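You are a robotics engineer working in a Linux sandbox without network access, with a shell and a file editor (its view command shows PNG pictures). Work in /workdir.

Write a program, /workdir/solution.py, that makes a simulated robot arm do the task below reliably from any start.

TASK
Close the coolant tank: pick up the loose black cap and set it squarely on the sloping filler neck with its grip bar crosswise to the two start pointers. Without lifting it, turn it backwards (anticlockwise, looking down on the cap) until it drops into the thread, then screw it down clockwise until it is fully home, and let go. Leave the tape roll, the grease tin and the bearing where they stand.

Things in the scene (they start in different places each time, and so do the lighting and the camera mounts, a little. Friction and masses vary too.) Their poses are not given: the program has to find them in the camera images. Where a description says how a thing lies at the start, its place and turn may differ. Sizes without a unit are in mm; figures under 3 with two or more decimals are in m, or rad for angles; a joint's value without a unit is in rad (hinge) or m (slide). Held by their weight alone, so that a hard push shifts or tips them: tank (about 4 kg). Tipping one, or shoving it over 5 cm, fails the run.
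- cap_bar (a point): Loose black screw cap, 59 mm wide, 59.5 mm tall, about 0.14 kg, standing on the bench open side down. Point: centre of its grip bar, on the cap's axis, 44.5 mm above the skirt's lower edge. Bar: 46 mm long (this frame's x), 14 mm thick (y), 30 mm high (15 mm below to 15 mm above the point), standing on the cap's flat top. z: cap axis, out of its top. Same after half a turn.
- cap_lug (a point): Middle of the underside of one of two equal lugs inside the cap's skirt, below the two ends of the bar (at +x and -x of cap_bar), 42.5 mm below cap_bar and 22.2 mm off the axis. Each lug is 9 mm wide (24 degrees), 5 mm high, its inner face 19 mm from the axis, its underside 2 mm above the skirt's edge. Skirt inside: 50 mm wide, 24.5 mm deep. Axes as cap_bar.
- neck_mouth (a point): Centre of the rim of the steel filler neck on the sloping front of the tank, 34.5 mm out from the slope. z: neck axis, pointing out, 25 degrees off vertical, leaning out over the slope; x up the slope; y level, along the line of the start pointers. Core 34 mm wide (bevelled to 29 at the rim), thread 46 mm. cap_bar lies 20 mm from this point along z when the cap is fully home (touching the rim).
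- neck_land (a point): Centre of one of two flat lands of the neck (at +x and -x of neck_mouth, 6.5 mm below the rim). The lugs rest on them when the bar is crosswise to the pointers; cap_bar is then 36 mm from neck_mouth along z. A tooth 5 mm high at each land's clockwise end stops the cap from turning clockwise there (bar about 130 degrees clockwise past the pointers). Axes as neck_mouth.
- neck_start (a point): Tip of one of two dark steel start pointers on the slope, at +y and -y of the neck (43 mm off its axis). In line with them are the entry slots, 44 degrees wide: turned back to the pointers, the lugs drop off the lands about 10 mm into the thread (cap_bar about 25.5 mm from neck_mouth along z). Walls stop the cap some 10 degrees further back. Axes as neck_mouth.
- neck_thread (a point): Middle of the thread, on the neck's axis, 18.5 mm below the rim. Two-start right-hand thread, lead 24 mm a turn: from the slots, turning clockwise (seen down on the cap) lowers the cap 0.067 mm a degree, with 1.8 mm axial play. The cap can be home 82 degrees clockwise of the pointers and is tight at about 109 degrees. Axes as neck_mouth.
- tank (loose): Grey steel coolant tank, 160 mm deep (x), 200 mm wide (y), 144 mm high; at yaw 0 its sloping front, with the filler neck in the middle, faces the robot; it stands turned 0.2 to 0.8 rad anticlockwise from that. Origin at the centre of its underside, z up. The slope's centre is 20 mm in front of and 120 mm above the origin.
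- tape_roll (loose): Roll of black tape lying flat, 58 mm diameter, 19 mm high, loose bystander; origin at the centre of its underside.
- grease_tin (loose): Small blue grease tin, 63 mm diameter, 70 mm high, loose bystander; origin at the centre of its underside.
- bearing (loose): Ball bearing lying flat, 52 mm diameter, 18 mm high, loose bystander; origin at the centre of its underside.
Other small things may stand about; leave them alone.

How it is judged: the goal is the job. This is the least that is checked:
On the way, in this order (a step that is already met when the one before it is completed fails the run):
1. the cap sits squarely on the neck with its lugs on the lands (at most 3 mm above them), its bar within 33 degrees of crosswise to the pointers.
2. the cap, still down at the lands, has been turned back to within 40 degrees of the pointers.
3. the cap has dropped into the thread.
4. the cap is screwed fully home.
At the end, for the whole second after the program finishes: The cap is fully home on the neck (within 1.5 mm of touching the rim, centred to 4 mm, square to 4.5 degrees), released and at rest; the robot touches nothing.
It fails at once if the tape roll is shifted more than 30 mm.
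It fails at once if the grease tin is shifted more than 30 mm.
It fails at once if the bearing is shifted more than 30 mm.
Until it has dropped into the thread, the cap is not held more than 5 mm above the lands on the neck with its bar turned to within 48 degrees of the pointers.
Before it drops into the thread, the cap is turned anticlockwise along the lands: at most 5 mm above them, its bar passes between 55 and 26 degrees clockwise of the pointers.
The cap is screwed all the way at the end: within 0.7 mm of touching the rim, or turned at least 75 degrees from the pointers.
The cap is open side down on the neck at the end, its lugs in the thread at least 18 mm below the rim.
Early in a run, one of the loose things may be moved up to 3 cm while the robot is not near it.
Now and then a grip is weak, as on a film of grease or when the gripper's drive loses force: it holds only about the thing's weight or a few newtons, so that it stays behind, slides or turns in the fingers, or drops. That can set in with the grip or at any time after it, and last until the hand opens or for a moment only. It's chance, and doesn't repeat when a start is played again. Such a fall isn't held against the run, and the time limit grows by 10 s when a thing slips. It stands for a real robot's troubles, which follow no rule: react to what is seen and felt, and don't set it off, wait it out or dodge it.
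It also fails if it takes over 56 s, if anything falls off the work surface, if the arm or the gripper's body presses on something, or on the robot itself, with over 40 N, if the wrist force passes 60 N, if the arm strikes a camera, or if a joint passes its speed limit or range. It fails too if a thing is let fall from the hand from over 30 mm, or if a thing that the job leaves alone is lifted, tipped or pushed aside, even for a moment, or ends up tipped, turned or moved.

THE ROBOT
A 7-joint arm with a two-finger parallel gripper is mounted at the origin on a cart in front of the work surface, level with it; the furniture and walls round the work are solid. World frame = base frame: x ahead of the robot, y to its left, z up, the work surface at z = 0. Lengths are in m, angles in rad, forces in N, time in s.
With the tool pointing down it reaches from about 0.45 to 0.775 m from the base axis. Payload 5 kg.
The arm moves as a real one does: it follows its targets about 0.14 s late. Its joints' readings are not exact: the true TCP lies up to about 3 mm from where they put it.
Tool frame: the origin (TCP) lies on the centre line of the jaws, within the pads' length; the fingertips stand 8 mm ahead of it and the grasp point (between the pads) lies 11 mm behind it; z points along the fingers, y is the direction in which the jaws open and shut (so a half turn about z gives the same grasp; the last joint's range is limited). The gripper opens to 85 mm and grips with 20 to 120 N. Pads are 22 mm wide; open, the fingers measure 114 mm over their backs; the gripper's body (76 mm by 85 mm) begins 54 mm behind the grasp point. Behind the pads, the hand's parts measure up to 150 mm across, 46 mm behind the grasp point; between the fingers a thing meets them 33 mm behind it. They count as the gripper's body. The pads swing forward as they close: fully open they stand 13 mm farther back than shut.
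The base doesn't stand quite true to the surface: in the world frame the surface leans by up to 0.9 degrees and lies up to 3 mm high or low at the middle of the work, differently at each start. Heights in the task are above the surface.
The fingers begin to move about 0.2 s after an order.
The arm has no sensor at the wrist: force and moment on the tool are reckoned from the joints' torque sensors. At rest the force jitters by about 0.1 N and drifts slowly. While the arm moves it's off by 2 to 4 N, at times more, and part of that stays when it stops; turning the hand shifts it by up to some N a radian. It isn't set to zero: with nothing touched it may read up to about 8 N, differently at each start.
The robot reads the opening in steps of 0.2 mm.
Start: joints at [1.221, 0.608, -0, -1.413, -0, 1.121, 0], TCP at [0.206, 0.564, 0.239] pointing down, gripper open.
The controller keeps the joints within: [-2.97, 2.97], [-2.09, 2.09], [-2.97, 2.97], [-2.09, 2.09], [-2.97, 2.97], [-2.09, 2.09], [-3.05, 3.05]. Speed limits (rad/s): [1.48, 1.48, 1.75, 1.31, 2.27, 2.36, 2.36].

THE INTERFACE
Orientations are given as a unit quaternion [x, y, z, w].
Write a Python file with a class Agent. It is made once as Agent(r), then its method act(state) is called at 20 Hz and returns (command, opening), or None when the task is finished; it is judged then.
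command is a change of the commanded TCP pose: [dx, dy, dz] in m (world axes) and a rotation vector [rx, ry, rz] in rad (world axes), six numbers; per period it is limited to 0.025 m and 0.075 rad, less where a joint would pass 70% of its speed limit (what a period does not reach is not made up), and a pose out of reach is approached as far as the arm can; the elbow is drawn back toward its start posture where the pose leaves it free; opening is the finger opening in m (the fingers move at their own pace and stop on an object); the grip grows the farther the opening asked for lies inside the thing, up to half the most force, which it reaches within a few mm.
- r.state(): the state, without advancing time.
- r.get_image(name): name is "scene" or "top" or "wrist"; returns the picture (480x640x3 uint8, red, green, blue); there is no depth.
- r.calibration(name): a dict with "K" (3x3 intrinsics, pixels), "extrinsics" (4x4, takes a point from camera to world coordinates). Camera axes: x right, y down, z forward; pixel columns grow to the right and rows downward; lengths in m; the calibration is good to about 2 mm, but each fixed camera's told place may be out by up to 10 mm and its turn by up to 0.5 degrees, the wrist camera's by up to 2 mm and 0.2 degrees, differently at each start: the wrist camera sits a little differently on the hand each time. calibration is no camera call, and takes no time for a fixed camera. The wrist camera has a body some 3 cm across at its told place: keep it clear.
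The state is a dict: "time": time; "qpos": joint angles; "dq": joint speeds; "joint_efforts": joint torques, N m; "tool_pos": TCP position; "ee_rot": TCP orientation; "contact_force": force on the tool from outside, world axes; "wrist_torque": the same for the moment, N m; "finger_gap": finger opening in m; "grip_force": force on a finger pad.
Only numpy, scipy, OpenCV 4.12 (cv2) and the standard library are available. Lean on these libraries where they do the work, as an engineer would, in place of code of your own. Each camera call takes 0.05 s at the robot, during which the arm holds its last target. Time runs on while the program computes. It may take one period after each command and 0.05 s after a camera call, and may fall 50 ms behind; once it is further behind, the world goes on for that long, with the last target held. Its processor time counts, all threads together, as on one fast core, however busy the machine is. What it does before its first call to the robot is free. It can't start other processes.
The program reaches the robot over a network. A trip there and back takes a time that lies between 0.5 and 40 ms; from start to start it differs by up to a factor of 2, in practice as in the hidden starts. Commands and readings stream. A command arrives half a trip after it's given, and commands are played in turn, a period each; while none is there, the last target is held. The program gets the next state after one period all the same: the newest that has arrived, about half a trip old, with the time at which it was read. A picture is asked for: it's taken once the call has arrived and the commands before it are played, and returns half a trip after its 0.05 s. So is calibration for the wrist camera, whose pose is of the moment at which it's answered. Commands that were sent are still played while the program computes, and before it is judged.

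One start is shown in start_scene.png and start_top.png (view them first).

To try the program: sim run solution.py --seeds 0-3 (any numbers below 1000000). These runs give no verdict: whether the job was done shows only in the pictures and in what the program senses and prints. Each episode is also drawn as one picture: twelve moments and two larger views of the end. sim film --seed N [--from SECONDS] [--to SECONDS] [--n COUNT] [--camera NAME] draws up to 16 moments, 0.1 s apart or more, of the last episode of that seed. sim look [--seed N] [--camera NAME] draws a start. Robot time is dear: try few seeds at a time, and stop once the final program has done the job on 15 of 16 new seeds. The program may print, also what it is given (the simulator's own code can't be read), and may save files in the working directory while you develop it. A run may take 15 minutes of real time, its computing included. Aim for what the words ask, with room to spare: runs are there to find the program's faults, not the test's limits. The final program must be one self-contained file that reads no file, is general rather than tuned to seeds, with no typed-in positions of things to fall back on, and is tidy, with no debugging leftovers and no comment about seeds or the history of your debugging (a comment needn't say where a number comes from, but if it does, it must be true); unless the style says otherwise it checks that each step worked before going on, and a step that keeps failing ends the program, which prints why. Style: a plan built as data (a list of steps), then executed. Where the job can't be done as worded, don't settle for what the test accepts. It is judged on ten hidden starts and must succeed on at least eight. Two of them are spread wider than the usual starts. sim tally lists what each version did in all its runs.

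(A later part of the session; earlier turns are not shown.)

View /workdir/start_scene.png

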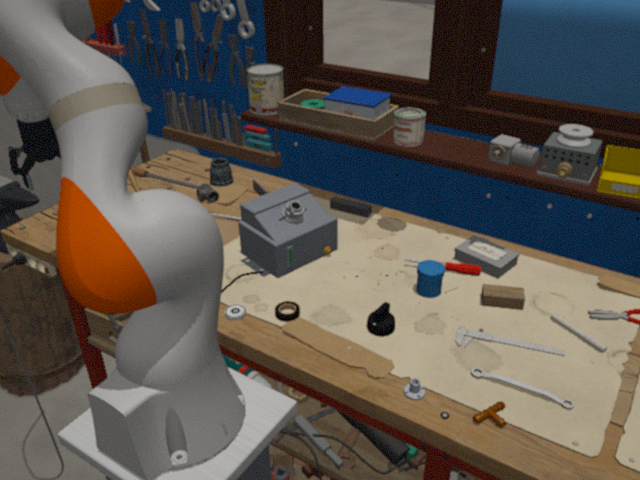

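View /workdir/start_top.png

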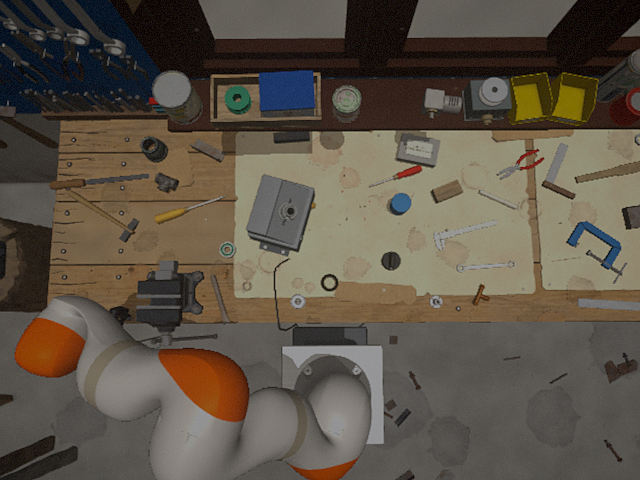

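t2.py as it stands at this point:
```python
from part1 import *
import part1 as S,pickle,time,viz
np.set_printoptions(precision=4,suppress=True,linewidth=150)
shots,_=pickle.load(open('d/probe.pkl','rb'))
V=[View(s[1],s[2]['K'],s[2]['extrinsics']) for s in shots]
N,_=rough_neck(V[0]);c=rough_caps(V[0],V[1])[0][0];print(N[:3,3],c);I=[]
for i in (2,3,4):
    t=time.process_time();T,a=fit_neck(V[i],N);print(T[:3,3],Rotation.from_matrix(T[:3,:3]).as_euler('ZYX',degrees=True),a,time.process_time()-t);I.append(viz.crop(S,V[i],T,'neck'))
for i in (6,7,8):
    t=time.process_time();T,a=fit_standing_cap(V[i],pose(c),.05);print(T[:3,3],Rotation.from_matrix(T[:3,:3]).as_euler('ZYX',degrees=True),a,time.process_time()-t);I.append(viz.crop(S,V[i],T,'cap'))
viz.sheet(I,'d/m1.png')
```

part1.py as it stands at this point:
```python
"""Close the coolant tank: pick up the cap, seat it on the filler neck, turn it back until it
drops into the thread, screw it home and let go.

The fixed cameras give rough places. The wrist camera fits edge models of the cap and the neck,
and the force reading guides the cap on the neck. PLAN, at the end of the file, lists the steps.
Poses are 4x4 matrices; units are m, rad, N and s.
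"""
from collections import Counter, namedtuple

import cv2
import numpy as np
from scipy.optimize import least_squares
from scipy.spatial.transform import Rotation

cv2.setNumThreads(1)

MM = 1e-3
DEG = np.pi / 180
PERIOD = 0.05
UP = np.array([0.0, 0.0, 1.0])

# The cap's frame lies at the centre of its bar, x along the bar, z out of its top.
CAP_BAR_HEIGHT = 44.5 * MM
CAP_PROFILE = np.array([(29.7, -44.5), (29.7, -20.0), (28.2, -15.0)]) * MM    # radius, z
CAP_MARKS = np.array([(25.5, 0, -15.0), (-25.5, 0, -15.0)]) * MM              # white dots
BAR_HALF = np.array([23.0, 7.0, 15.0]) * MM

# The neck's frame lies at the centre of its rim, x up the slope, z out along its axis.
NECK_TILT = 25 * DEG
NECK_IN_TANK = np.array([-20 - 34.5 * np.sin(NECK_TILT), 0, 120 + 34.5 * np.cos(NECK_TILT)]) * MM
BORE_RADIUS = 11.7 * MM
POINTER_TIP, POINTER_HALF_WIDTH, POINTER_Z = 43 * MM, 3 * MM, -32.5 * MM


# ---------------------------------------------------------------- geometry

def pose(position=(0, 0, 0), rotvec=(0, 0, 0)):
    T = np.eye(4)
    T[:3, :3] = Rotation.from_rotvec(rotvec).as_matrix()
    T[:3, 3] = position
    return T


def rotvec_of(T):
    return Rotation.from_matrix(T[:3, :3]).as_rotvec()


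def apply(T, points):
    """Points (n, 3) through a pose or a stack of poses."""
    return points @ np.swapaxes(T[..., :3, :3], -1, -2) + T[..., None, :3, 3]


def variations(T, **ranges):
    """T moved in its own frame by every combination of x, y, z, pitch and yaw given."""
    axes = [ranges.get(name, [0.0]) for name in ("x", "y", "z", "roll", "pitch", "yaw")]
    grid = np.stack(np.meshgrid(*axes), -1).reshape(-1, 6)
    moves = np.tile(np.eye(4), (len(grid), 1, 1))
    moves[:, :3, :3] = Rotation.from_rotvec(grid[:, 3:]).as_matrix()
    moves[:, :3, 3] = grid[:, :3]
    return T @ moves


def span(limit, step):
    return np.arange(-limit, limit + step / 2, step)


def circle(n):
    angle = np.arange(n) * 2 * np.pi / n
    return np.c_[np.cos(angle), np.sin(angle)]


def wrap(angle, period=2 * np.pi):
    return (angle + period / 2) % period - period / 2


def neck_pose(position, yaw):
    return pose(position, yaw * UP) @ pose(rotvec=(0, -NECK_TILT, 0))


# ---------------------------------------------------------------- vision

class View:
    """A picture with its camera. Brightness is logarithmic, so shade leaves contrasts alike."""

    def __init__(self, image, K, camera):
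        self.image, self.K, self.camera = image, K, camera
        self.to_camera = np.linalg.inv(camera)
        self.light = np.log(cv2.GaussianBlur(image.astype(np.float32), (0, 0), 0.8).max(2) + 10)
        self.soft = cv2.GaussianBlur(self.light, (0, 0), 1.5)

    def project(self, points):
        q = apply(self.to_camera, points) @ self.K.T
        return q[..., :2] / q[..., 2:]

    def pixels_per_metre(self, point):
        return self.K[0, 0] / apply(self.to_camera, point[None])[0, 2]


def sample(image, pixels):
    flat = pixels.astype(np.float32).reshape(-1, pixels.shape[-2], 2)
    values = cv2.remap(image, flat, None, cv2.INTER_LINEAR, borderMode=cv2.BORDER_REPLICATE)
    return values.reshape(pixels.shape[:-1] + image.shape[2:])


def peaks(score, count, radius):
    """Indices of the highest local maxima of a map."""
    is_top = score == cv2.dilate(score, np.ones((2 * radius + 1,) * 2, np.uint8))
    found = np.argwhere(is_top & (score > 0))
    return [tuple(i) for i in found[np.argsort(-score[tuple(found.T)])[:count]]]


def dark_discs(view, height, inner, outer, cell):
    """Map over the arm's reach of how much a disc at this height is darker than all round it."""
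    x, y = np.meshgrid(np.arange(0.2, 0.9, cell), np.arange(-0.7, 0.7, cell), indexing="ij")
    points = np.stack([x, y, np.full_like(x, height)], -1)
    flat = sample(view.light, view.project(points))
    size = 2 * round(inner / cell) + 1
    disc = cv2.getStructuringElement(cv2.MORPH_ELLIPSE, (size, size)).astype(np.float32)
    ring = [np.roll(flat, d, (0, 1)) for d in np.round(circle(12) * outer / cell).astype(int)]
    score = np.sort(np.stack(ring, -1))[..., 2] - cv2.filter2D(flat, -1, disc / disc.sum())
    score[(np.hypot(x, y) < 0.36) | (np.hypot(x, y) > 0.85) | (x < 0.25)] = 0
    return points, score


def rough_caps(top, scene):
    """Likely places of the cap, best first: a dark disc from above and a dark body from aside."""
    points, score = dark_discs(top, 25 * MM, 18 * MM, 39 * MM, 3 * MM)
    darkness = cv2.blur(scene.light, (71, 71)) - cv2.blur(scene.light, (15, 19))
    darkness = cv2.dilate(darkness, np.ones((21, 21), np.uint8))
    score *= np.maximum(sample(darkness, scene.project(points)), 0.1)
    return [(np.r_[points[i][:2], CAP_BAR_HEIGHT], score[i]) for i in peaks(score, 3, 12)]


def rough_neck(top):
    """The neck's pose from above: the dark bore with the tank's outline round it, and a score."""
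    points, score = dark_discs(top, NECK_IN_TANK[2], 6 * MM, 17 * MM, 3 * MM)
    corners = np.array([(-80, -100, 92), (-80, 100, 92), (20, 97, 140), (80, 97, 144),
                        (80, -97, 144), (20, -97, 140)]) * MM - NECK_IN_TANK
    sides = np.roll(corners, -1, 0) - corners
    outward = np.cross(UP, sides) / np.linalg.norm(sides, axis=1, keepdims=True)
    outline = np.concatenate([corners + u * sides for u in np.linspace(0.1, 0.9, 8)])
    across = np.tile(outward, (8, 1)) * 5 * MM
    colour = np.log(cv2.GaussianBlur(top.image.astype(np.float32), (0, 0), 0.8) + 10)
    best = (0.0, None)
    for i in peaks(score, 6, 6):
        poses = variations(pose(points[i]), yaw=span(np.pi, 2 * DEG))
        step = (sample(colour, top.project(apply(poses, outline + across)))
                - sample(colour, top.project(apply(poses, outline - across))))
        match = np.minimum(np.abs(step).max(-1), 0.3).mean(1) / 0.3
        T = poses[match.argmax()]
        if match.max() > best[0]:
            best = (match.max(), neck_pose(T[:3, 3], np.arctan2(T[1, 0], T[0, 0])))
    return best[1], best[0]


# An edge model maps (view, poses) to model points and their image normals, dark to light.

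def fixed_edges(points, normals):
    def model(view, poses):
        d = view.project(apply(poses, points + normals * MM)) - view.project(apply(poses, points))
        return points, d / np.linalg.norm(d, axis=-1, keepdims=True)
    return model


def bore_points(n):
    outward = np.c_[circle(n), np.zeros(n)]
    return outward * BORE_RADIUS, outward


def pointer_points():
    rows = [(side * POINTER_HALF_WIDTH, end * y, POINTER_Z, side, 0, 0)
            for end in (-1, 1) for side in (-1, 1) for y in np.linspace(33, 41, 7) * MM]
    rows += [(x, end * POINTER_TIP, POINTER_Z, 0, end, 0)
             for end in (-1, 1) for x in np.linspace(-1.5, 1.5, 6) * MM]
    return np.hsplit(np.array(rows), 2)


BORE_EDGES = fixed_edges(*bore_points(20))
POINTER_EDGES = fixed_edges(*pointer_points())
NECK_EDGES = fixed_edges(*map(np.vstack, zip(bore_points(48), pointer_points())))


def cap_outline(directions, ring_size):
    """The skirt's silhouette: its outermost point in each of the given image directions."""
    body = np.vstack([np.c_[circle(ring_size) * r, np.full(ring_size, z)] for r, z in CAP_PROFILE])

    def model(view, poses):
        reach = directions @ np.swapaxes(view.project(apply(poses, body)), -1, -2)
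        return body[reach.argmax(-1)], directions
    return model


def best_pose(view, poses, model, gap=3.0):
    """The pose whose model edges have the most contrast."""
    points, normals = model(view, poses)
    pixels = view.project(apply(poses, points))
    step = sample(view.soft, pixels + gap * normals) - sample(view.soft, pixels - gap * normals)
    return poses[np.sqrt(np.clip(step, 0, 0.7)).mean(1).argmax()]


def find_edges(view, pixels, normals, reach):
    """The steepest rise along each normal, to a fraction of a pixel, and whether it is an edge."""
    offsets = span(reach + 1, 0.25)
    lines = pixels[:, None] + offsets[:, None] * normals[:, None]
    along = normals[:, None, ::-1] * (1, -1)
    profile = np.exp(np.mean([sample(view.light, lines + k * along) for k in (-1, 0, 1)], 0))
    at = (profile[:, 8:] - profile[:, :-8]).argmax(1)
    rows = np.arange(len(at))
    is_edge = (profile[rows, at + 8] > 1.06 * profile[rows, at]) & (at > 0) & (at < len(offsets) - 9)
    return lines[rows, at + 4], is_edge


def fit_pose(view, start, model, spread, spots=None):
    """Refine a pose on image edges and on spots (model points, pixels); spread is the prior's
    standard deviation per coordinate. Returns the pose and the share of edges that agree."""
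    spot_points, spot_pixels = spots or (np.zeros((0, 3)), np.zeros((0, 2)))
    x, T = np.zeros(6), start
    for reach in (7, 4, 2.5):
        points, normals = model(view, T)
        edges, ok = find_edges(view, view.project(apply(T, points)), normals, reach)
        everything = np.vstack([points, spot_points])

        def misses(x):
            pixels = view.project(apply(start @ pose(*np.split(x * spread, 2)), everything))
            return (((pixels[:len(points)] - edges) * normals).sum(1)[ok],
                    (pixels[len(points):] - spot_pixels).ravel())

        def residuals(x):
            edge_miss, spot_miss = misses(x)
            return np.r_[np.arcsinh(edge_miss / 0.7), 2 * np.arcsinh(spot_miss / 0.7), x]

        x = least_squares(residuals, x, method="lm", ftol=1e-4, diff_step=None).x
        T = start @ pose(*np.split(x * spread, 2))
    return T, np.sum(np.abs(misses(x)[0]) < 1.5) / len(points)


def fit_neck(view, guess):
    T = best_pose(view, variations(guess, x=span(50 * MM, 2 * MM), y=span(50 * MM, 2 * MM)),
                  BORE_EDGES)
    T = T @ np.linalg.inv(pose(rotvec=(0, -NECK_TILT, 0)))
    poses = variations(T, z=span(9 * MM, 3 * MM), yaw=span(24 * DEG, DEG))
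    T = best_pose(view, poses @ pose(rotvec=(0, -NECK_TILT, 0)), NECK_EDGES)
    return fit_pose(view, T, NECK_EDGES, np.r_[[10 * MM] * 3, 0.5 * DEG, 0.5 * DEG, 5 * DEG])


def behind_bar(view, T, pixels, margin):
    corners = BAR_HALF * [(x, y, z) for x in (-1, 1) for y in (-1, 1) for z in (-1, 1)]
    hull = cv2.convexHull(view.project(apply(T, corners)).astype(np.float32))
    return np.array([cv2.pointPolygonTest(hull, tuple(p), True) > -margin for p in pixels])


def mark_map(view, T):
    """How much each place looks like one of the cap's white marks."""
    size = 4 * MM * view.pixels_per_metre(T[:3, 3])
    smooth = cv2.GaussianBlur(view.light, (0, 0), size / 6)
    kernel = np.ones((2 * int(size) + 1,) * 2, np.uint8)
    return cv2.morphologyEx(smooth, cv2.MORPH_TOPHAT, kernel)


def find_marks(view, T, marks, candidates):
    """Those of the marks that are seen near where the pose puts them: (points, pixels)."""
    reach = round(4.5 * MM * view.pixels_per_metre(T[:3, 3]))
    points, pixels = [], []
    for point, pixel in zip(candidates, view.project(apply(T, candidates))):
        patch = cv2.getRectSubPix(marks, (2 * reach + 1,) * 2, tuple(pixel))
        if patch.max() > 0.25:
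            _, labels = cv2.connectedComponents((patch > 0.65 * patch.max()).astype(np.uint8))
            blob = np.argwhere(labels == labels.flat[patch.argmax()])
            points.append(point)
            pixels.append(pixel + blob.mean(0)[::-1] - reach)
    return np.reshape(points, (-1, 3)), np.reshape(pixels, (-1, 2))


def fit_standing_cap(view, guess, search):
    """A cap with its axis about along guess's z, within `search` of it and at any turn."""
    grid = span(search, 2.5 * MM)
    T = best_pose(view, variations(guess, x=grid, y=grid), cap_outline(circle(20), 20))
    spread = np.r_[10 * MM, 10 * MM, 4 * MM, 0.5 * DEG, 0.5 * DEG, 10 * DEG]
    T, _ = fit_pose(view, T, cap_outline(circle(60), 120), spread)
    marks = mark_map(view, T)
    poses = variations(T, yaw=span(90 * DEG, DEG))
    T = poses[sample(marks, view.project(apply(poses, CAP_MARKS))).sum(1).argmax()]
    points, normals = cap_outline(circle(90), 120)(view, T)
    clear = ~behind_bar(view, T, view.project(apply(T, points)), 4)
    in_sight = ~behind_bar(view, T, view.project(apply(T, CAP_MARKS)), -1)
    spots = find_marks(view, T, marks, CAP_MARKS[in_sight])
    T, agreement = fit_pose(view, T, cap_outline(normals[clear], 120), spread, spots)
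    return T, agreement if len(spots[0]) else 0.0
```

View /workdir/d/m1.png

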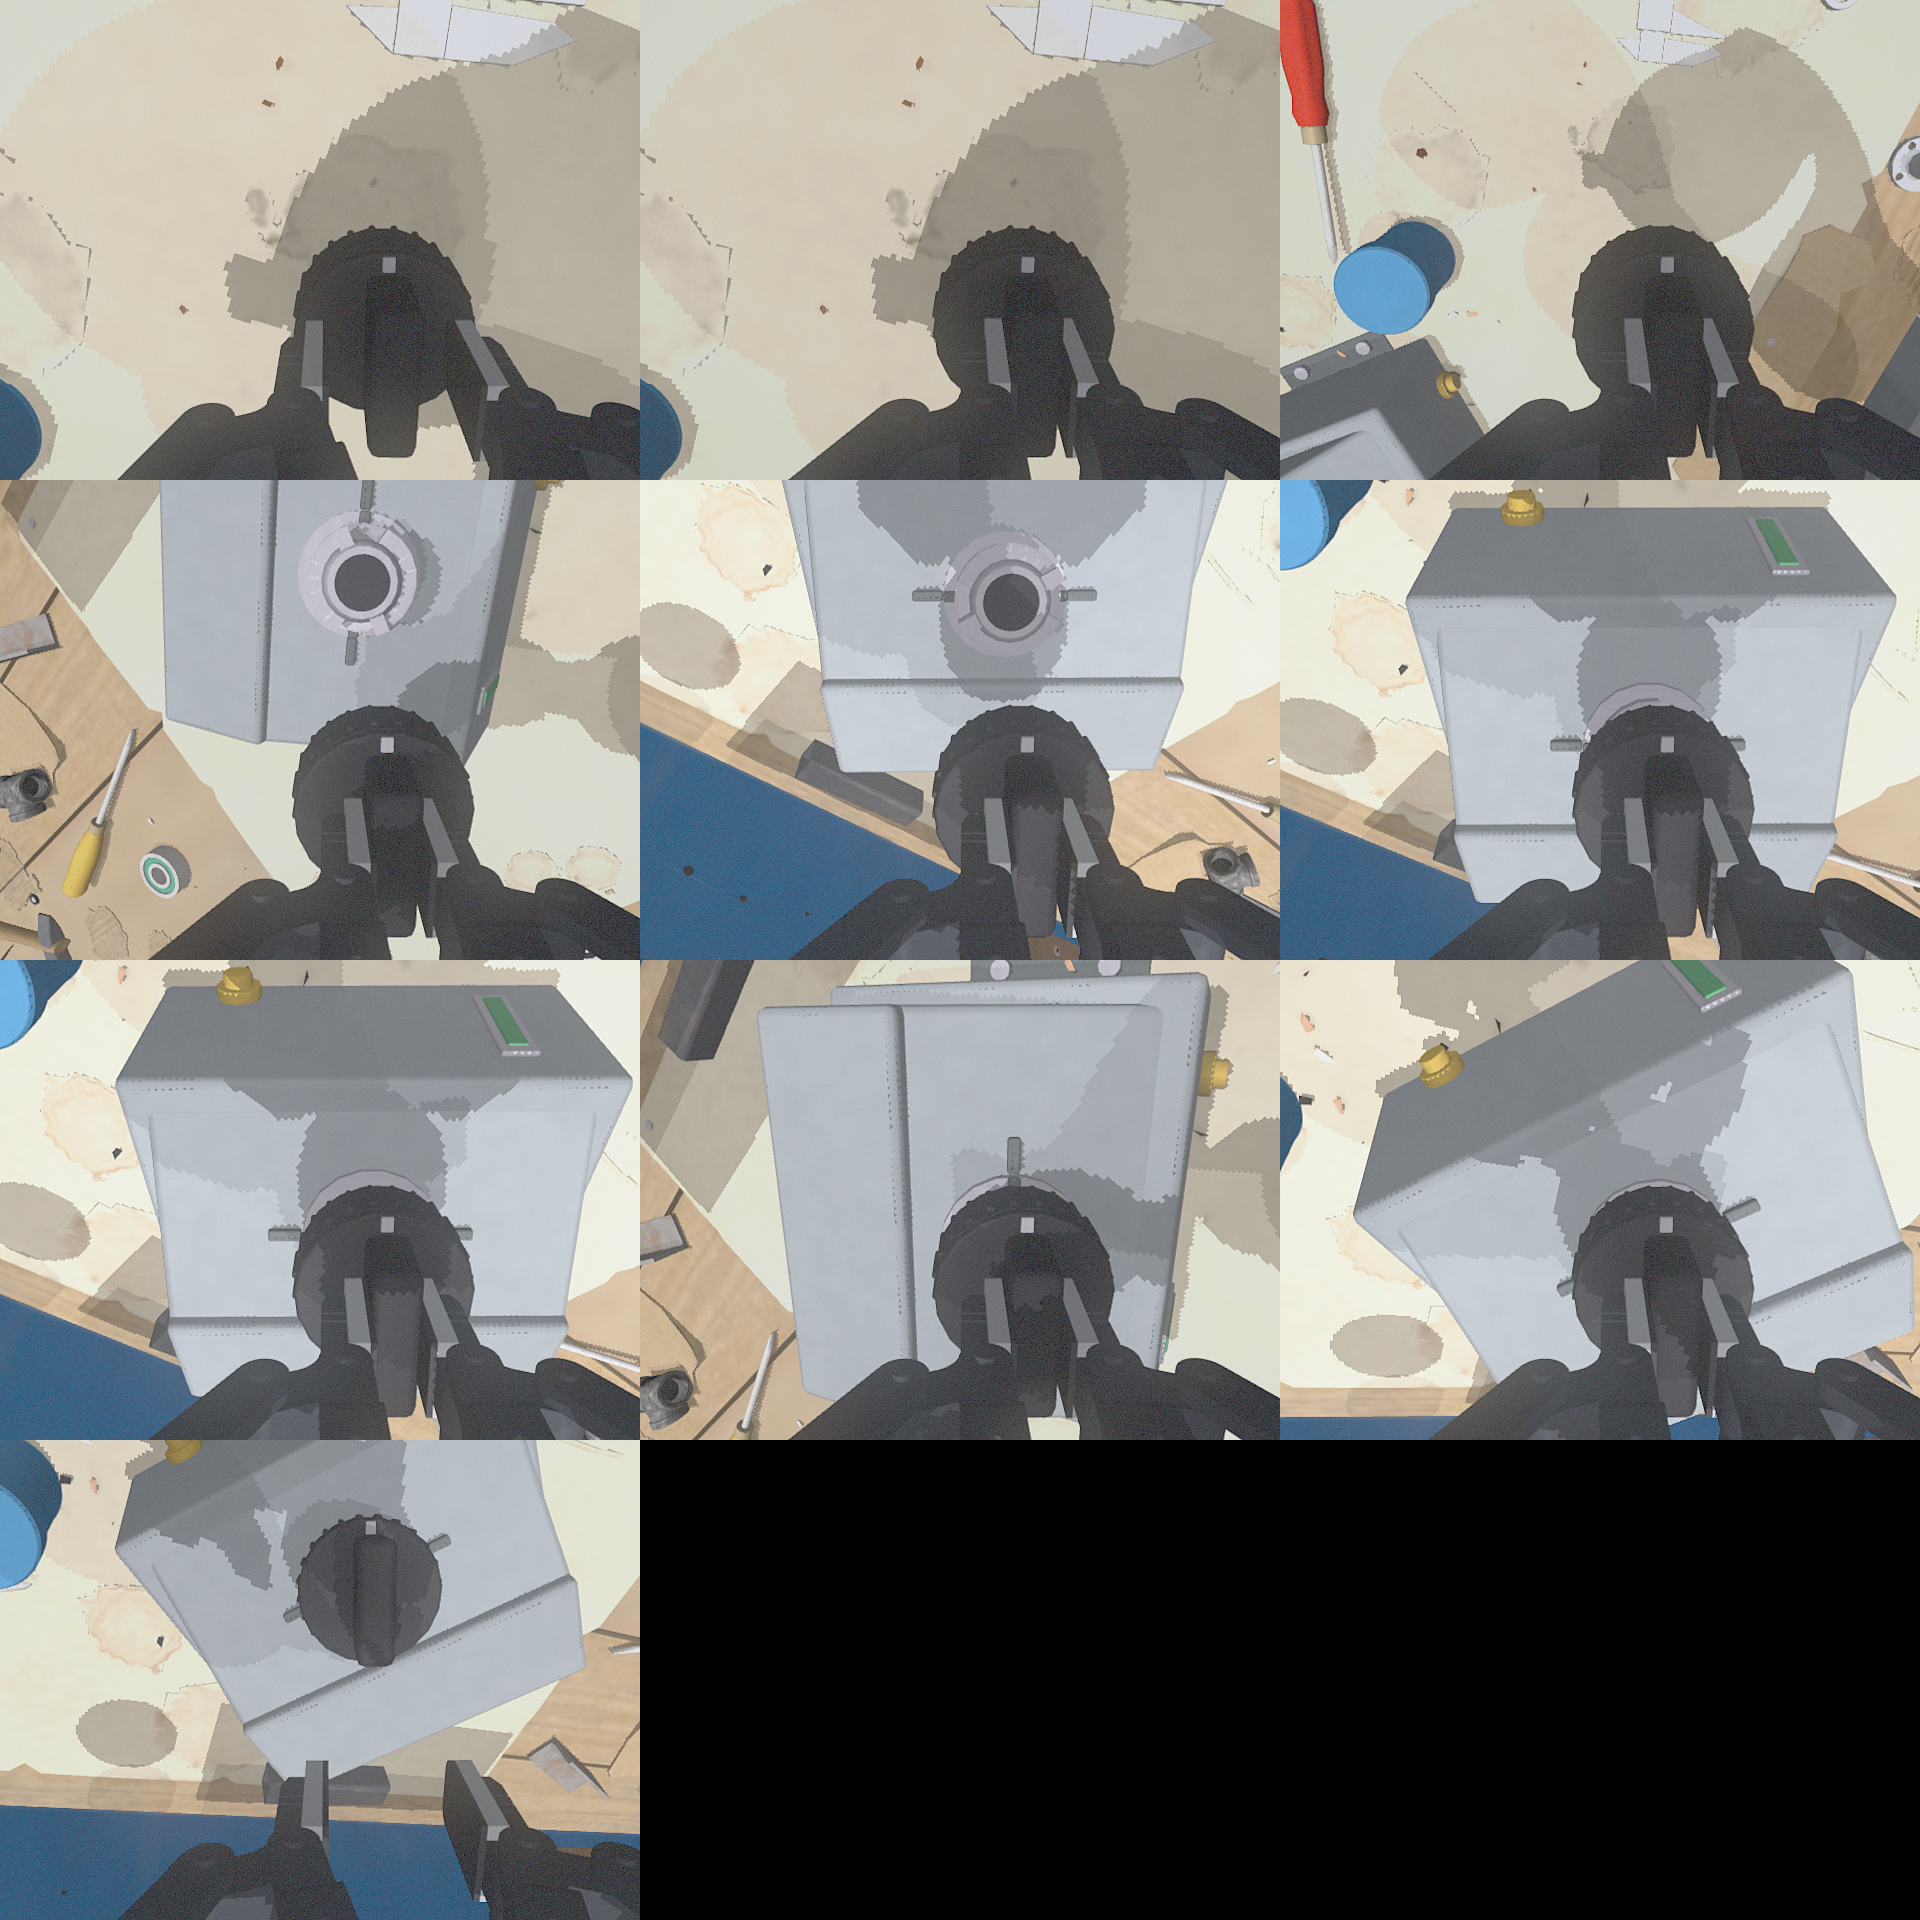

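```bash
cd /workdir; cat > t4.py <<'E'
from part1 import *
import part1 as S,pickle,viz
np.set_printoptions(precision=2,suppress=True,linewidth=170)
shots,log,N=pickle.load(open('d/exp4.pkl','rb'))
V=[View(*s[1:4]) for s in shots]
C=pose((.4736,-.2532,.046),-70.7*DEG*UP)
D=[];I=[]
for i in (3,4,5,6,7):
    v=V[i];T,q=fit_standing_cap(v,C,.005)
    pts,n=cap_outline(circle(240),240)(v,T);px=v.project(apply(T,pts))
    ok=~behind_bar(v,T,px,4)
    if i==7: ok&=n[:,1]<-.1
    e,o=find_edges(v,px,n,4);ok&=o
    sp=find_marks(v,T,mark_map(v,T),CAP_MARKS[~behind_bar(v,T,v.project(apply(T,CAP_MARKS)),-1)])
    sp=(sp[0]*(np.sign(T[:3,0]@C[:3,0]),1,1),sp[1])
    D.append((v,n[ok],e[ok],sp));print(sp)
def res(x,full=False):
    T=C@pose(x[:3]*MM,(0,0,x[3]*DEG))
    prof=np.array([(x[4],x[9]),(x[5],x[6]),(x[7],-15)])*MM
    body=np.vstack([np.c_[circle(180)*r,np.full(180,z)] for r,z in prof]);o=[];m=[]
    for v,n,e,sp in D:
        o.append((n@v.project(apply(T,body)).T).max(1)-(n*e).sum(1))
        m.append((v.project(apply(T,np.c_[np.sign(sp[0][:,0])*x[8]*MM,sp[0][:,1:]]))-sp[1]).ravel()*5)
    if full: return T,prof,o,m
    return np.concatenate(o+m)
s=least_squares(res,[0,0,0,0,30,30,-20,28,25.5,-44],loss='soft_l1');print(s.x)
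T,prof,o,m=res(s.x,1);print(T[:3,3]*1e3,[(a.mean().round(2),a.std().round(2)) for a in o],np.concatenate(m)/5)
S.CAP_PROFILE=prof;S.CAP_MARKS[:,0]=np.array([1,-1])*s.x[8]*MM
viz.sheet([viz.crop(S,d[0],T,'cap',h=110) for d in D],'d/m1.png')
print(np.linalg.inv(shots[7][4])@T*1e3)
E
python3 t4.py
```

View /workdir/d/m1.png

```text
(array([[ 0.03,  0.  , -0.01]]), array([[367.86, 113.34]]))
(array([[ 0.03,  0.  , -0.01]]), array([[436.4 ,  47.02]]))
(array([[ 0.03,  0.  , -0.01]]), array([[305.34, 177.44]]))
(array([[ 0.03,  0.  , -0.01]]), array([[377.2 , 247.25]]))
(array([[-0.03,  0.  , -0.01]]), array([[312.34, 350.05]]))
[ -0.22   0.03   0.73  -0.91  29.64  30.24 -23.88  29.38  25.18 -38.56]
[ 473.56 -252.98   46.73] [(np.float64(0.13), np.float64(0.76)), (np.float64(0.13), np.float64(1.01)), (np.float64(-0.15), np.float64(0.9)), (np.float64(-0.15), np.float64(0.82)), (np.float64(-0.52), np.float64(1.29))] [ 0.09 -0.04 -0.16  2.12  2.08  0.31  0.16 -1.01 68.81 50.71]
[[  999.87    16.23    -0.04    -0.22]
 [   16.23  -999.87     0.04    -0.09]
 [   -0.04    -0.04 -1000.       0.58]
 [    0.       0.       0.    1000.  ]]
```

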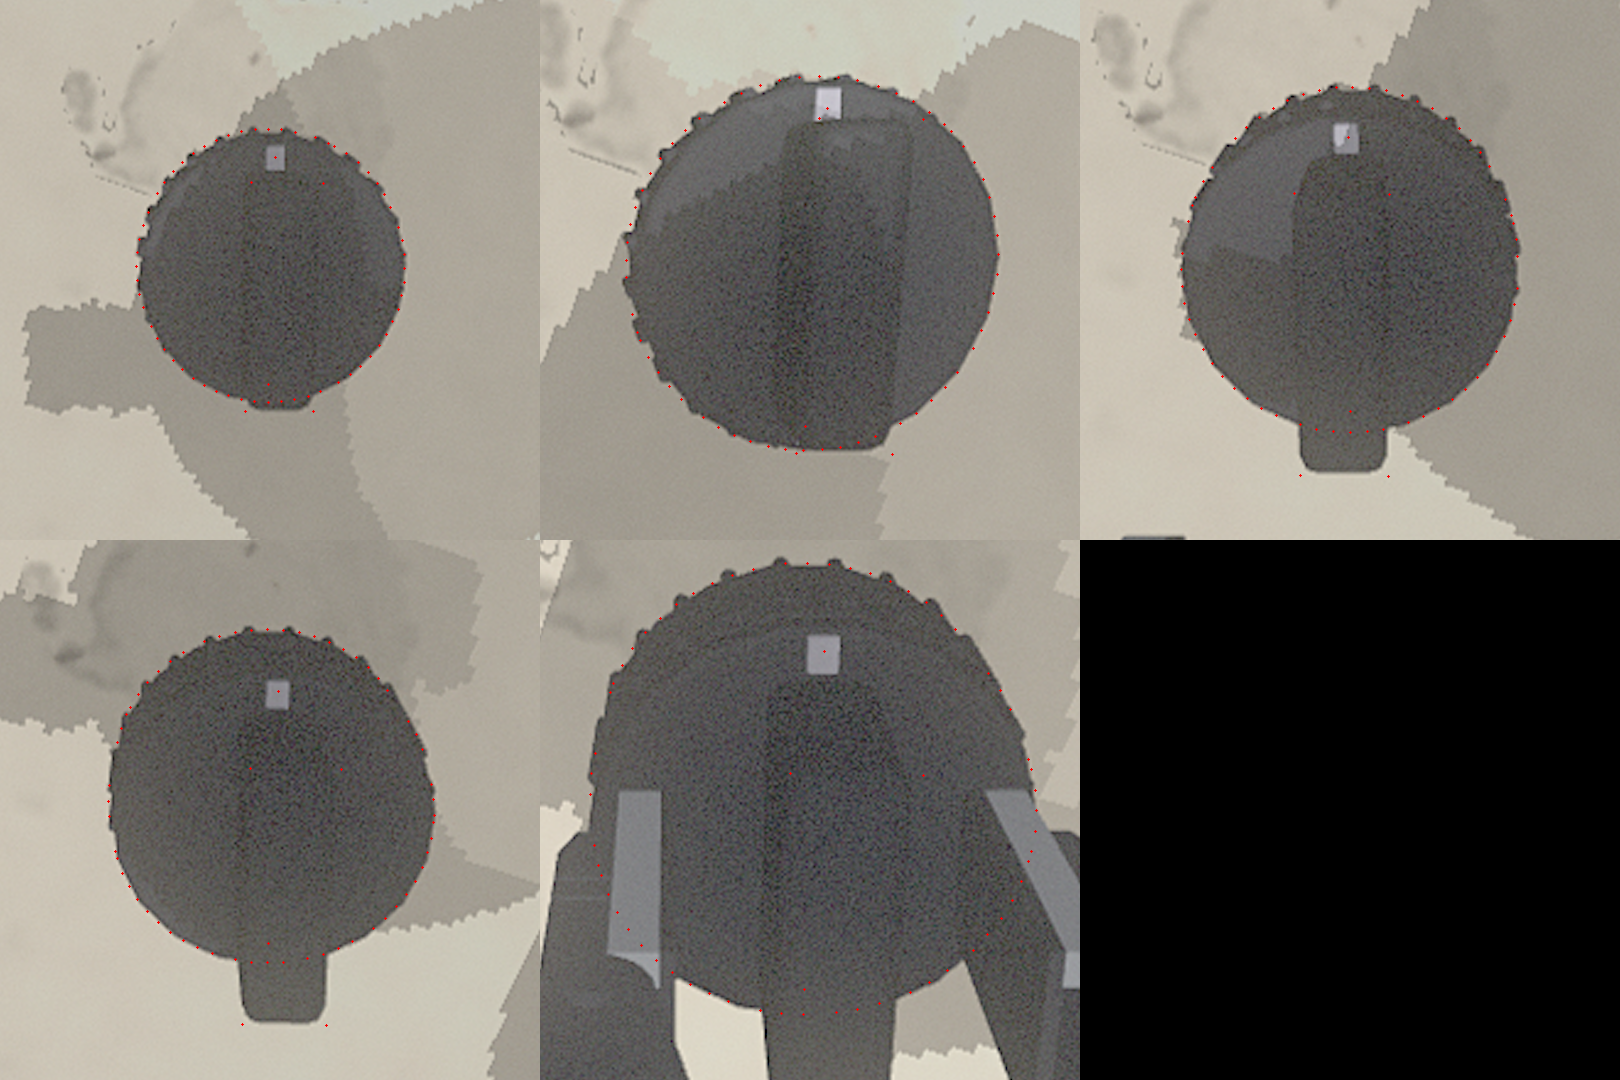

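```bash
cd /workdir; sed -i 's/patch > 0.65 \* patch.max()/patch > 0.5 * patch.max()/' part1.py; cat > t4.py <<'E'
from part1 import *
import part1 as S,pickle,viz
np.set_printoptions(precision=2,suppress=True,linewidth=170)
shots,log,N=pickle.load(open('d/exp4.pkl','rb'))
V=[View(*s[1:4]) for s in shots]
sh,_=pickle.load(open('d/probe.pkl','rb'));V1=[View(s[1],s[2]['K'],s[2]['extrinsics']) for s in sh]
Cs=[pose((.4736,-.2532,.0467),-71.5*DEG*UP),pose((.561,-.2738,.046),31.4*DEG*UP)]
S.CAP_PROFILE=np.array([(29.4,-44.5),(30.2,-22),(29.3,-15)])*MM
D=[]
for k,v,i in [(0,V[i],i) for i in (3,4,5,6,7)]+[(1,V1[6],0),(1,V1[7],0)]:
    C=Cs[k];T=C if i==7 else fit_standing_cap(v,C,.005)[0]
    pts,n=cap_outline(circle(240),240)(v,T);px=v.project(apply(T,pts))
    ok=~behind_bar(v,T,px,4)
    if i==7: ok&=n[:,1]<-.1
    e,o=find_edges(v,px,n,4);ok&=o
    sp=find_marks(v,C,mark_map(v,C),CAP_MARKS[:0 if i==4 else 1])
    D.append((k,v,n[ok],e[ok],sp))
def res(x,full=False):
    Ts=[Cs[0]@pose(x[:3]*MM,(0,0,x[3]*DEG)),Cs[1]@pose(x[9:12]*MM,(0,0,x[12]*DEG))]
    prof=np.array([(x[4],-44.5),(x[5],x[6]),(x[7],-15)])*MM
    body=np.vstack([np.c_[circle(180)*r,np.full(180,z)] for r,z in prof]);o=[];m=[]
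    for k,v,n,e,sp in D:
        T=Ts[k]
        o.append((n@v.project(apply(T,body)).T).max(1)-(n*e).sum(1))
        m.append((v.project(apply(T,np.c_[np.sign(sp[0][:,0])*x[8]*MM,sp[0][:,1:]]))-sp[1]).ravel()*8)
    if full: return Ts,prof,o,m
    return np.concatenate(o+m)
s=least_squares(res,[0,0,0,0,29.4,30.2,-22,29,25.5,0,0,0,0],loss='soft_l1',f_scale=1.5);print(s.x)
T,prof,o,m=res(s.x,1);print([t[:3,3]*1e3 for t in T],np.array([(a.mean().round(2),a.std().round(2)) for a in o]).T,np.concatenate(m)/8)
print(np.linalg.inv(shots[7][4])@T[0]*1e3)
for a,d in zip(o,D):
    ang=np.degrees(np.arctan2(d[2][:,0],-d[2][:,1]));print(np.array([a[abs(ang-c)<15].mean() if (abs(ang-c)<15).any() else 9 for c in range(-165,180,30)]))
E
python3 t4.py
```

```text
[ -0.3   -0.02   1.51   0.76  29.13  30.38 -24.49  28.91  25.51  -2.2    0.01  -1.14  -0.45]
[array([ 473.49, -252.93,   48.21]), array([ 559.12, -274.94,   44.86])] [[ 0.05  0.09 -0.06  0.31 -0.39 -0.24 -0.2 ]
 [ 0.82  1.07  0.88  1.01  1.16  1.2   0.93]] [-0.39 -0.19  0.65  0.31 -0.39 -0.45  0.1   0.03  0.17 -0.52 -0.04  0.48]
[[ 1000.       1.05    -0.04    -0.29]
 [    1.05 -1000.       0.04    -0.04]
 [   -0.04    -0.04 -1000.      -0.9 ]
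 [    0.       0.       0.    1000.  ]]
[-0.3  -0.32  0.26  0.76 -0.18 -0.16  0.03  0.58  0.13 -0.21 -0.14  0.05]
[-0.03  0.52  0.33 -0.56 -0.47  0.11  0.   -0.47  0.27  0.59  0.57  9.  ]
[ 0.4   0.14 -0.4  -0.23 -0.35 -0.15  0.36 -0.44 -0.03 -0.    0.1   0.35]
[ 0.38  0.3   0.    0.05  1.05  1.67  1.03 -0.48 -0.24 -0.08 -0.13  0.3 ]
[ 9.    9.    9.   -0.71 -0.31 -0.19 -0.95 -0.32 -0.05  9.    9.    9.  ]
[-1.51 -1.02 -0.26 -2.27 -0.2   0.42  1.03  0.81  0.05 -0.14 -0.2  -0.74]
[ 0.34  0.24  0.05 -1.01 -0.12  0.17 -0.65 -0.72 -0.66 -0.31  0.14  0.42]
```

```bash
cd /workdir; python3 - <<'E'
s=open('part1.py').read()
s=s.replace("[(29.7, -44.5), (29.7, -20.0), (28.2, -15.0)]","[(29.3, -44.5), (30.3, -24.0), (29.1, -15.0)]")
s=s.replace(", diff_step=None","")
s+='''

def fit_held_cap(view, guess, search):
    """The cap between the fingers, which hide its far side. It can slide and swing there."""
    def near_side(n):
        return circle(n)[circle(n)[:, 1] < 0.1]

    T, marks = guess, mark_map(view, guess)
    if search:
        poses = variations(guess, x=span(12 * MM, 1.5 * MM), z=span(15 * MM, 3 * MM) - 6 * MM,
                           pitch=span(36 * DEG, 3 * DEG))
        mark = sample(marks, view.project(apply(poses, CAP_MARKS[:1])))[:, 0]
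        T = best_pose(view, poses, cap_outline(near_side(24), 16), bonus=np.minimum(mark, 0.5) / 2)
    spots = find_marks(view, T, marks, CAP_MARKS[:1])
    spread = np.r_[3 * MM, 3 * MM, 3 * MM, 0.2 * DEG, 3 * DEG, 2 * DEG]
    T, agreement = fit_pose(view, T, cap_outline(near_side(200), 180), spread, spots)
    return T, agreement if len(spots[0]) else 0.0
'''
s=s.replace("def best_pose(view, poses, model, gap=3.0):","def best_pose(view, poses, model, bonus=0.0, gap=3.0):").replace("poses[np.sqrt(np.clip(step, 0, 0.7)).mean(1).argmax()]","poses[np.argmax(np.sqrt(np.clip(step, 0, 0.7)).mean(1) + bonus)]")
s=s.replace("np.arcsinh(edge_miss / 0.7), 2 * np.arcsinh(spot_miss / 0.7)","np.arcsinh(edge_miss / grain), 2 * np.arcsinh(spot_miss / 0.7)").replace("spread, spots=None):","spread, spots=None, grain=1.5):").replace("< 1.5) / len(points)","< grain + 1) / len(points)").replace("0.5 * DEG, 0.5 * DEG, 5 * DEG])","0.5 * DEG, 0.5 * DEG, 5 * DEG],\n                    grain=0.7)")
open('part1.py','w').write(s)
E
cat > t5.py <<'E'
from part1 import *
import part1 as S,pickle,viz,time
np.set_printoptions(precision=2,suppress=True,linewidth=170)
shots,log,N=pickle.load(open('d/exp4.pkl','rb'))
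def eul(T): return np.r_[T[:3,3]*1e3,Rotation.from_matrix(T[:3,:3]).as_euler('ZYX',degrees=True)].round(2)
FLIP=pose(rotvec=(np.pi,0,0));inv=np.linalg.inv
for s in shots[2:]:
    v=View(*s[1:4]);H=s[4]@FLIP
    if s[0]=='cap': T,q=fit_standing_cap(v,pose((.474,-.253,.0445)),.03);print(eul(T),q);continue
    if s[0]=='done': T,q=fit_standing_cap(v,N@pose((0,0,.02)),.01);print(eul(inv(N)@T),q);continue
    for se in (0,1):
        t=time.process_time();T,q=fit_held_cap(v,H@pose((0,0,.002)),se);print(s[0],eul(inv(H)@T),round(q,2),round(time.process_time()-t,3),eul(inv(N)@T)[:3])
# q7 model
def ik(H):
    W=H[:3,3]-.2914*H[:3,2]-(0,0,.36);d=np.linalg.norm(W)
    q4=-np.arccos((d*d-.42**2-.4**2)/(2*.42*.4));q2=np.arctan2(np.hypot(*W[:2]),W[2])+np.arctan2(.4*np.sin(q4),.42+.4*np.cos(q4));q1=np.arctan2(W[1],W[0])
    R=Rotation.from_euler('ZY',[q1,q2-q4]).inv()*Rotation.from_matrix(H[:3,:3]);e=R.as_euler('ZYZ')
    return np.r_[q1,q2,0,q4,e[:2],wrap(e[2]+np.pi)]
for tag,st,T in log[::50]: print(ik(pose(st['tool_pos'],Rotation.from_quat(st['ee_rot']).as_rotvec())),st['qpos'])
print(np.array([st['joint_efforts'][6] for tag,st,T in log if tag in('back','screw','open')]))
E
python3 t5.py
```

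```text
[ 481.16 -267.49   46.08  -71.45   -0.21   -0.01] 1.0
[ 473.39 -252.76   47.26  -71.16    0.01   -0.04] 1.0
[ 473.97 -253.29   47.66  -71.88    0.36   -0.38] 0.9493670886075949
[ 473.54 -252.91   47.51  -69.94    0.16   -0.03] 0.9876543209876543
[ 472.99 -252.27   46.49  -70.82    0.24   -0.12] 1.0
pre [ 0.5   0.14  2.48  0.03  1.74 -0.03] 0.88 0.012 [-269.94 -150.1     9.62]
pre [ 0.56  0.16  2.67  0.09  1.78 -0.03] 0.88 0.049 [-269.87 -150.16    9.79]
grip [ 0.01  0.47  1.21 -0.03  1.38 -0.05] 0.92 0.012 [-269.95 -149.84    8.34]
grip [-0.07  0.42  0.95 -0.07  1.39 -0.02] 0.9 0.028 [-270.07 -149.76    8.1 ]
held [-0.19  0.63  1.12 -0.19  0.2  -0.03] 0.95 0.011 [-189.18 -148.21  190.84]
held [-0.36  0.59  0.81 -0.04  0.03 -0.04] 0.98 0.027 [-189.28 -148.04  190.55]
neck [-0.14  0.63  1.28  0.13  0.19 -0.04] 0.97 0.011 [-10.31  64.88  90.01]
neck [-0.24  0.58  1.    0.1   0.15 -0.03] 0.96 0.026 [-10.37  64.98  89.73]
neck [-0.09  0.65  1.14 -0.1   0.19 -0.03] 0.95 0.01 [60.31 -1.42 84.33]
neck [-0.17  0.6   0.85 -0.07  0.18 -0.02] 0.95 0.026 [60.39 -1.37 84.05]
above [-0.04  0.69  1.37 -0.16  0.14 -0.  ] 0.96 0.01 [-0.2  -0.63 49.42]
above [-0.09  0.65  1.07 -0.15  0.19  0.02] 0.96 0.026 [-0.15 -0.59 49.11]
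seated [-0.12  0.57  1.12  0.05  0.3  -0.04] 0.96 0.01 [-0.03 -0.74 37.79]
seated [-0.24  0.49  0.67  0.11  0.3  -0.03] 0.95 0.026 [ 0.08 -0.66 37.34]
dropped [-0.15  0.61  1.28  0.1   0.3  -0.01] 0.98 0.01 [ 0.62 -0.12 27.38]
dropped [-0.31  0.53  0.85  0.11  0.21 -0.03] 0.97 0.026 [ 0.55  0.04 26.94]
tight [ 0.    0.8   1.46  0.43  0.64 -0.03] 0.96 0.01 [-0.36 -1.29 22.45]
tight [-0.16  0.72  0.99  0.5   0.55 -0.03] 0.97 0.026 [-0.18 -1.3  21.98]
[ -0.67  -1.47  21.66 -25.16  -0.18  -0.07] 0.95
[ 1.22  0.61  0.   -1.41 -0.    1.12  0.  ] [ 1.22  0.61 -0.   -1.41 -0.    1.12  0.  ]
[-0.3   0.44  0.   -1.75 -0.    0.95 -0.48] [-0.06  0.46 -0.31 -1.75  0.17  0.96 -0.62]
[-0.44  0.51  0.   -1.75 -0.    0.88  0.79] [-0.17  0.54 -0.36 -1.75  0.23  0.9   0.6 ]
[-0.51  0.69  0.   -1.68 -0.    0.78  0.74] [-0.41  0.69 -0.14 -1.68  0.12  0.78  0.64]
[-0.49  0.78  0.   -1.71 -0.    0.65  0.74] [-0.45  0.78 -0.05 -1.71  0.06  0.65  0.7 ]
[-0.31  0.37  0.   -1.82  0.27  0.88  0.5 ] [-0.43  0.37  0.15 -1.82  0.2   0.87  0.56]
[-0.09  0.38  0.   -1.82  0.5   0.73  1.76] [-0.1   0.38  0.01 -1.82  0.5   0.73  1.76]
[-0.15  0.44  0.   -1.91  0.59  0.61  1.79] [-0.22  0.44  0.09 -1.91  0.53  0.59  1.84]
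[-0.14  0.46  0.   -1.91  0.6   0.59  1.7 ] [-0.27  0.46  0.17 -1.91  0.48  0.56  1.8 ]
[-0.14  0.46  0.   -1.91  0.6   0.59  0.21] [-0.53  0.5   0.48 -1.91  0.19  0.52  0.55]
[-0.13  0.48  0.   -1.91  0.62  0.58  0.2 ] [-0.45  0.51  0.4  -1.91  0.26  0.51  0.49]
[-0.13  0.49  0.   -1.91  0.63  0.57  1.79] [-0.16  0.49  0.03 -1.91  0.6   0.56  1.81]
[-0.13  0.49  0.   -1.91  0.63  0.57  2.21] [-0.17  0.49  0.04 -1.91  0.59  0.56  2.24]
[-1.11 -1.7  -1.21 -0.72 -0.42 -0.25 -0.14 -0.07 -0.07 -0.2  -0.18 -0.15 -0.13 -0.12 -0.2  -0.25 -0.13 -0.22 -0.21 -0.3  -0.24 -0.24 -0.24 -0.14 -0.18 -0.35 -0.35 -0.21
 -0.21 -0.25 -0.33 -0.32 -0.27 -0.29 -0.25 -0.24 -0.2  -0.2  -0.28 -0.3  -0.28 -0.28 -0.27 -0.26 -0.25  0.78  1.15  0.7   0.29 -0.03 -0.12 -0.14 -0.16 -0.24 -0.23 -0.24
 -0.28 -0.26 -0.25 -0.16  0.66  1.18  0.63  0.25  0.1  -0.02 -0.08 -0.12 -0.08 -0.19 -0.07 -0.16 -0.14 -0.1  -0.14 -0.15 -0.17 -0.1  -0.18 -0.06 -0.1  -0.14 -0.18 -0.21
 -0.21 -0.1  -0.14 -0.16 -0.1  -0.13 -0.1  -0.07 -0.04 -0.08 -0.07 -0.04 -0.   -0.07 -0.01 -0.03 -0.05 -0.03  0.04  0.   -0.06 -0.88 -1.08 -0.74 -0.43 -0.27 -0.12 -0.06
 -0.01  0.03 -0.02 -0.02  0.    0.01 -0.03  0.05  0.04  0.02  0.03 -0.01  0.1   0.08  0.06  0.09  0.1   0.12  0.21  0.16  0.23  0.2   0.17  0.2   0.24  0.19  0.22  0.3
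  0.3   0.43  0.42  0.4   0.41  0.5   0.56  0.62  0.24  0.15  0.28  0.39  0.56  0.66  0.62  0.57  0.7   0.69  0.7   0.67 -0.13 -0.04 -0.04 -0.03  0.   -0.08 -0.12 -0.09
 -0.06 -0.05 -0.02  0.01  0.    0.06  0.04  0.06 -0.06 -0.12 -0.09 -0.11 -0.06 -0.08 -0.23 -0.15 -0.15 -0.07 -0.02  0.01 -0.01 -0.03  0.    0.15  0.5   0.91  1.04  0.56
 -0.24 -0.91 -0.85 -0.64 -0.4  -0.21 -0.17 -0.11 -0.1  -0.07]
```

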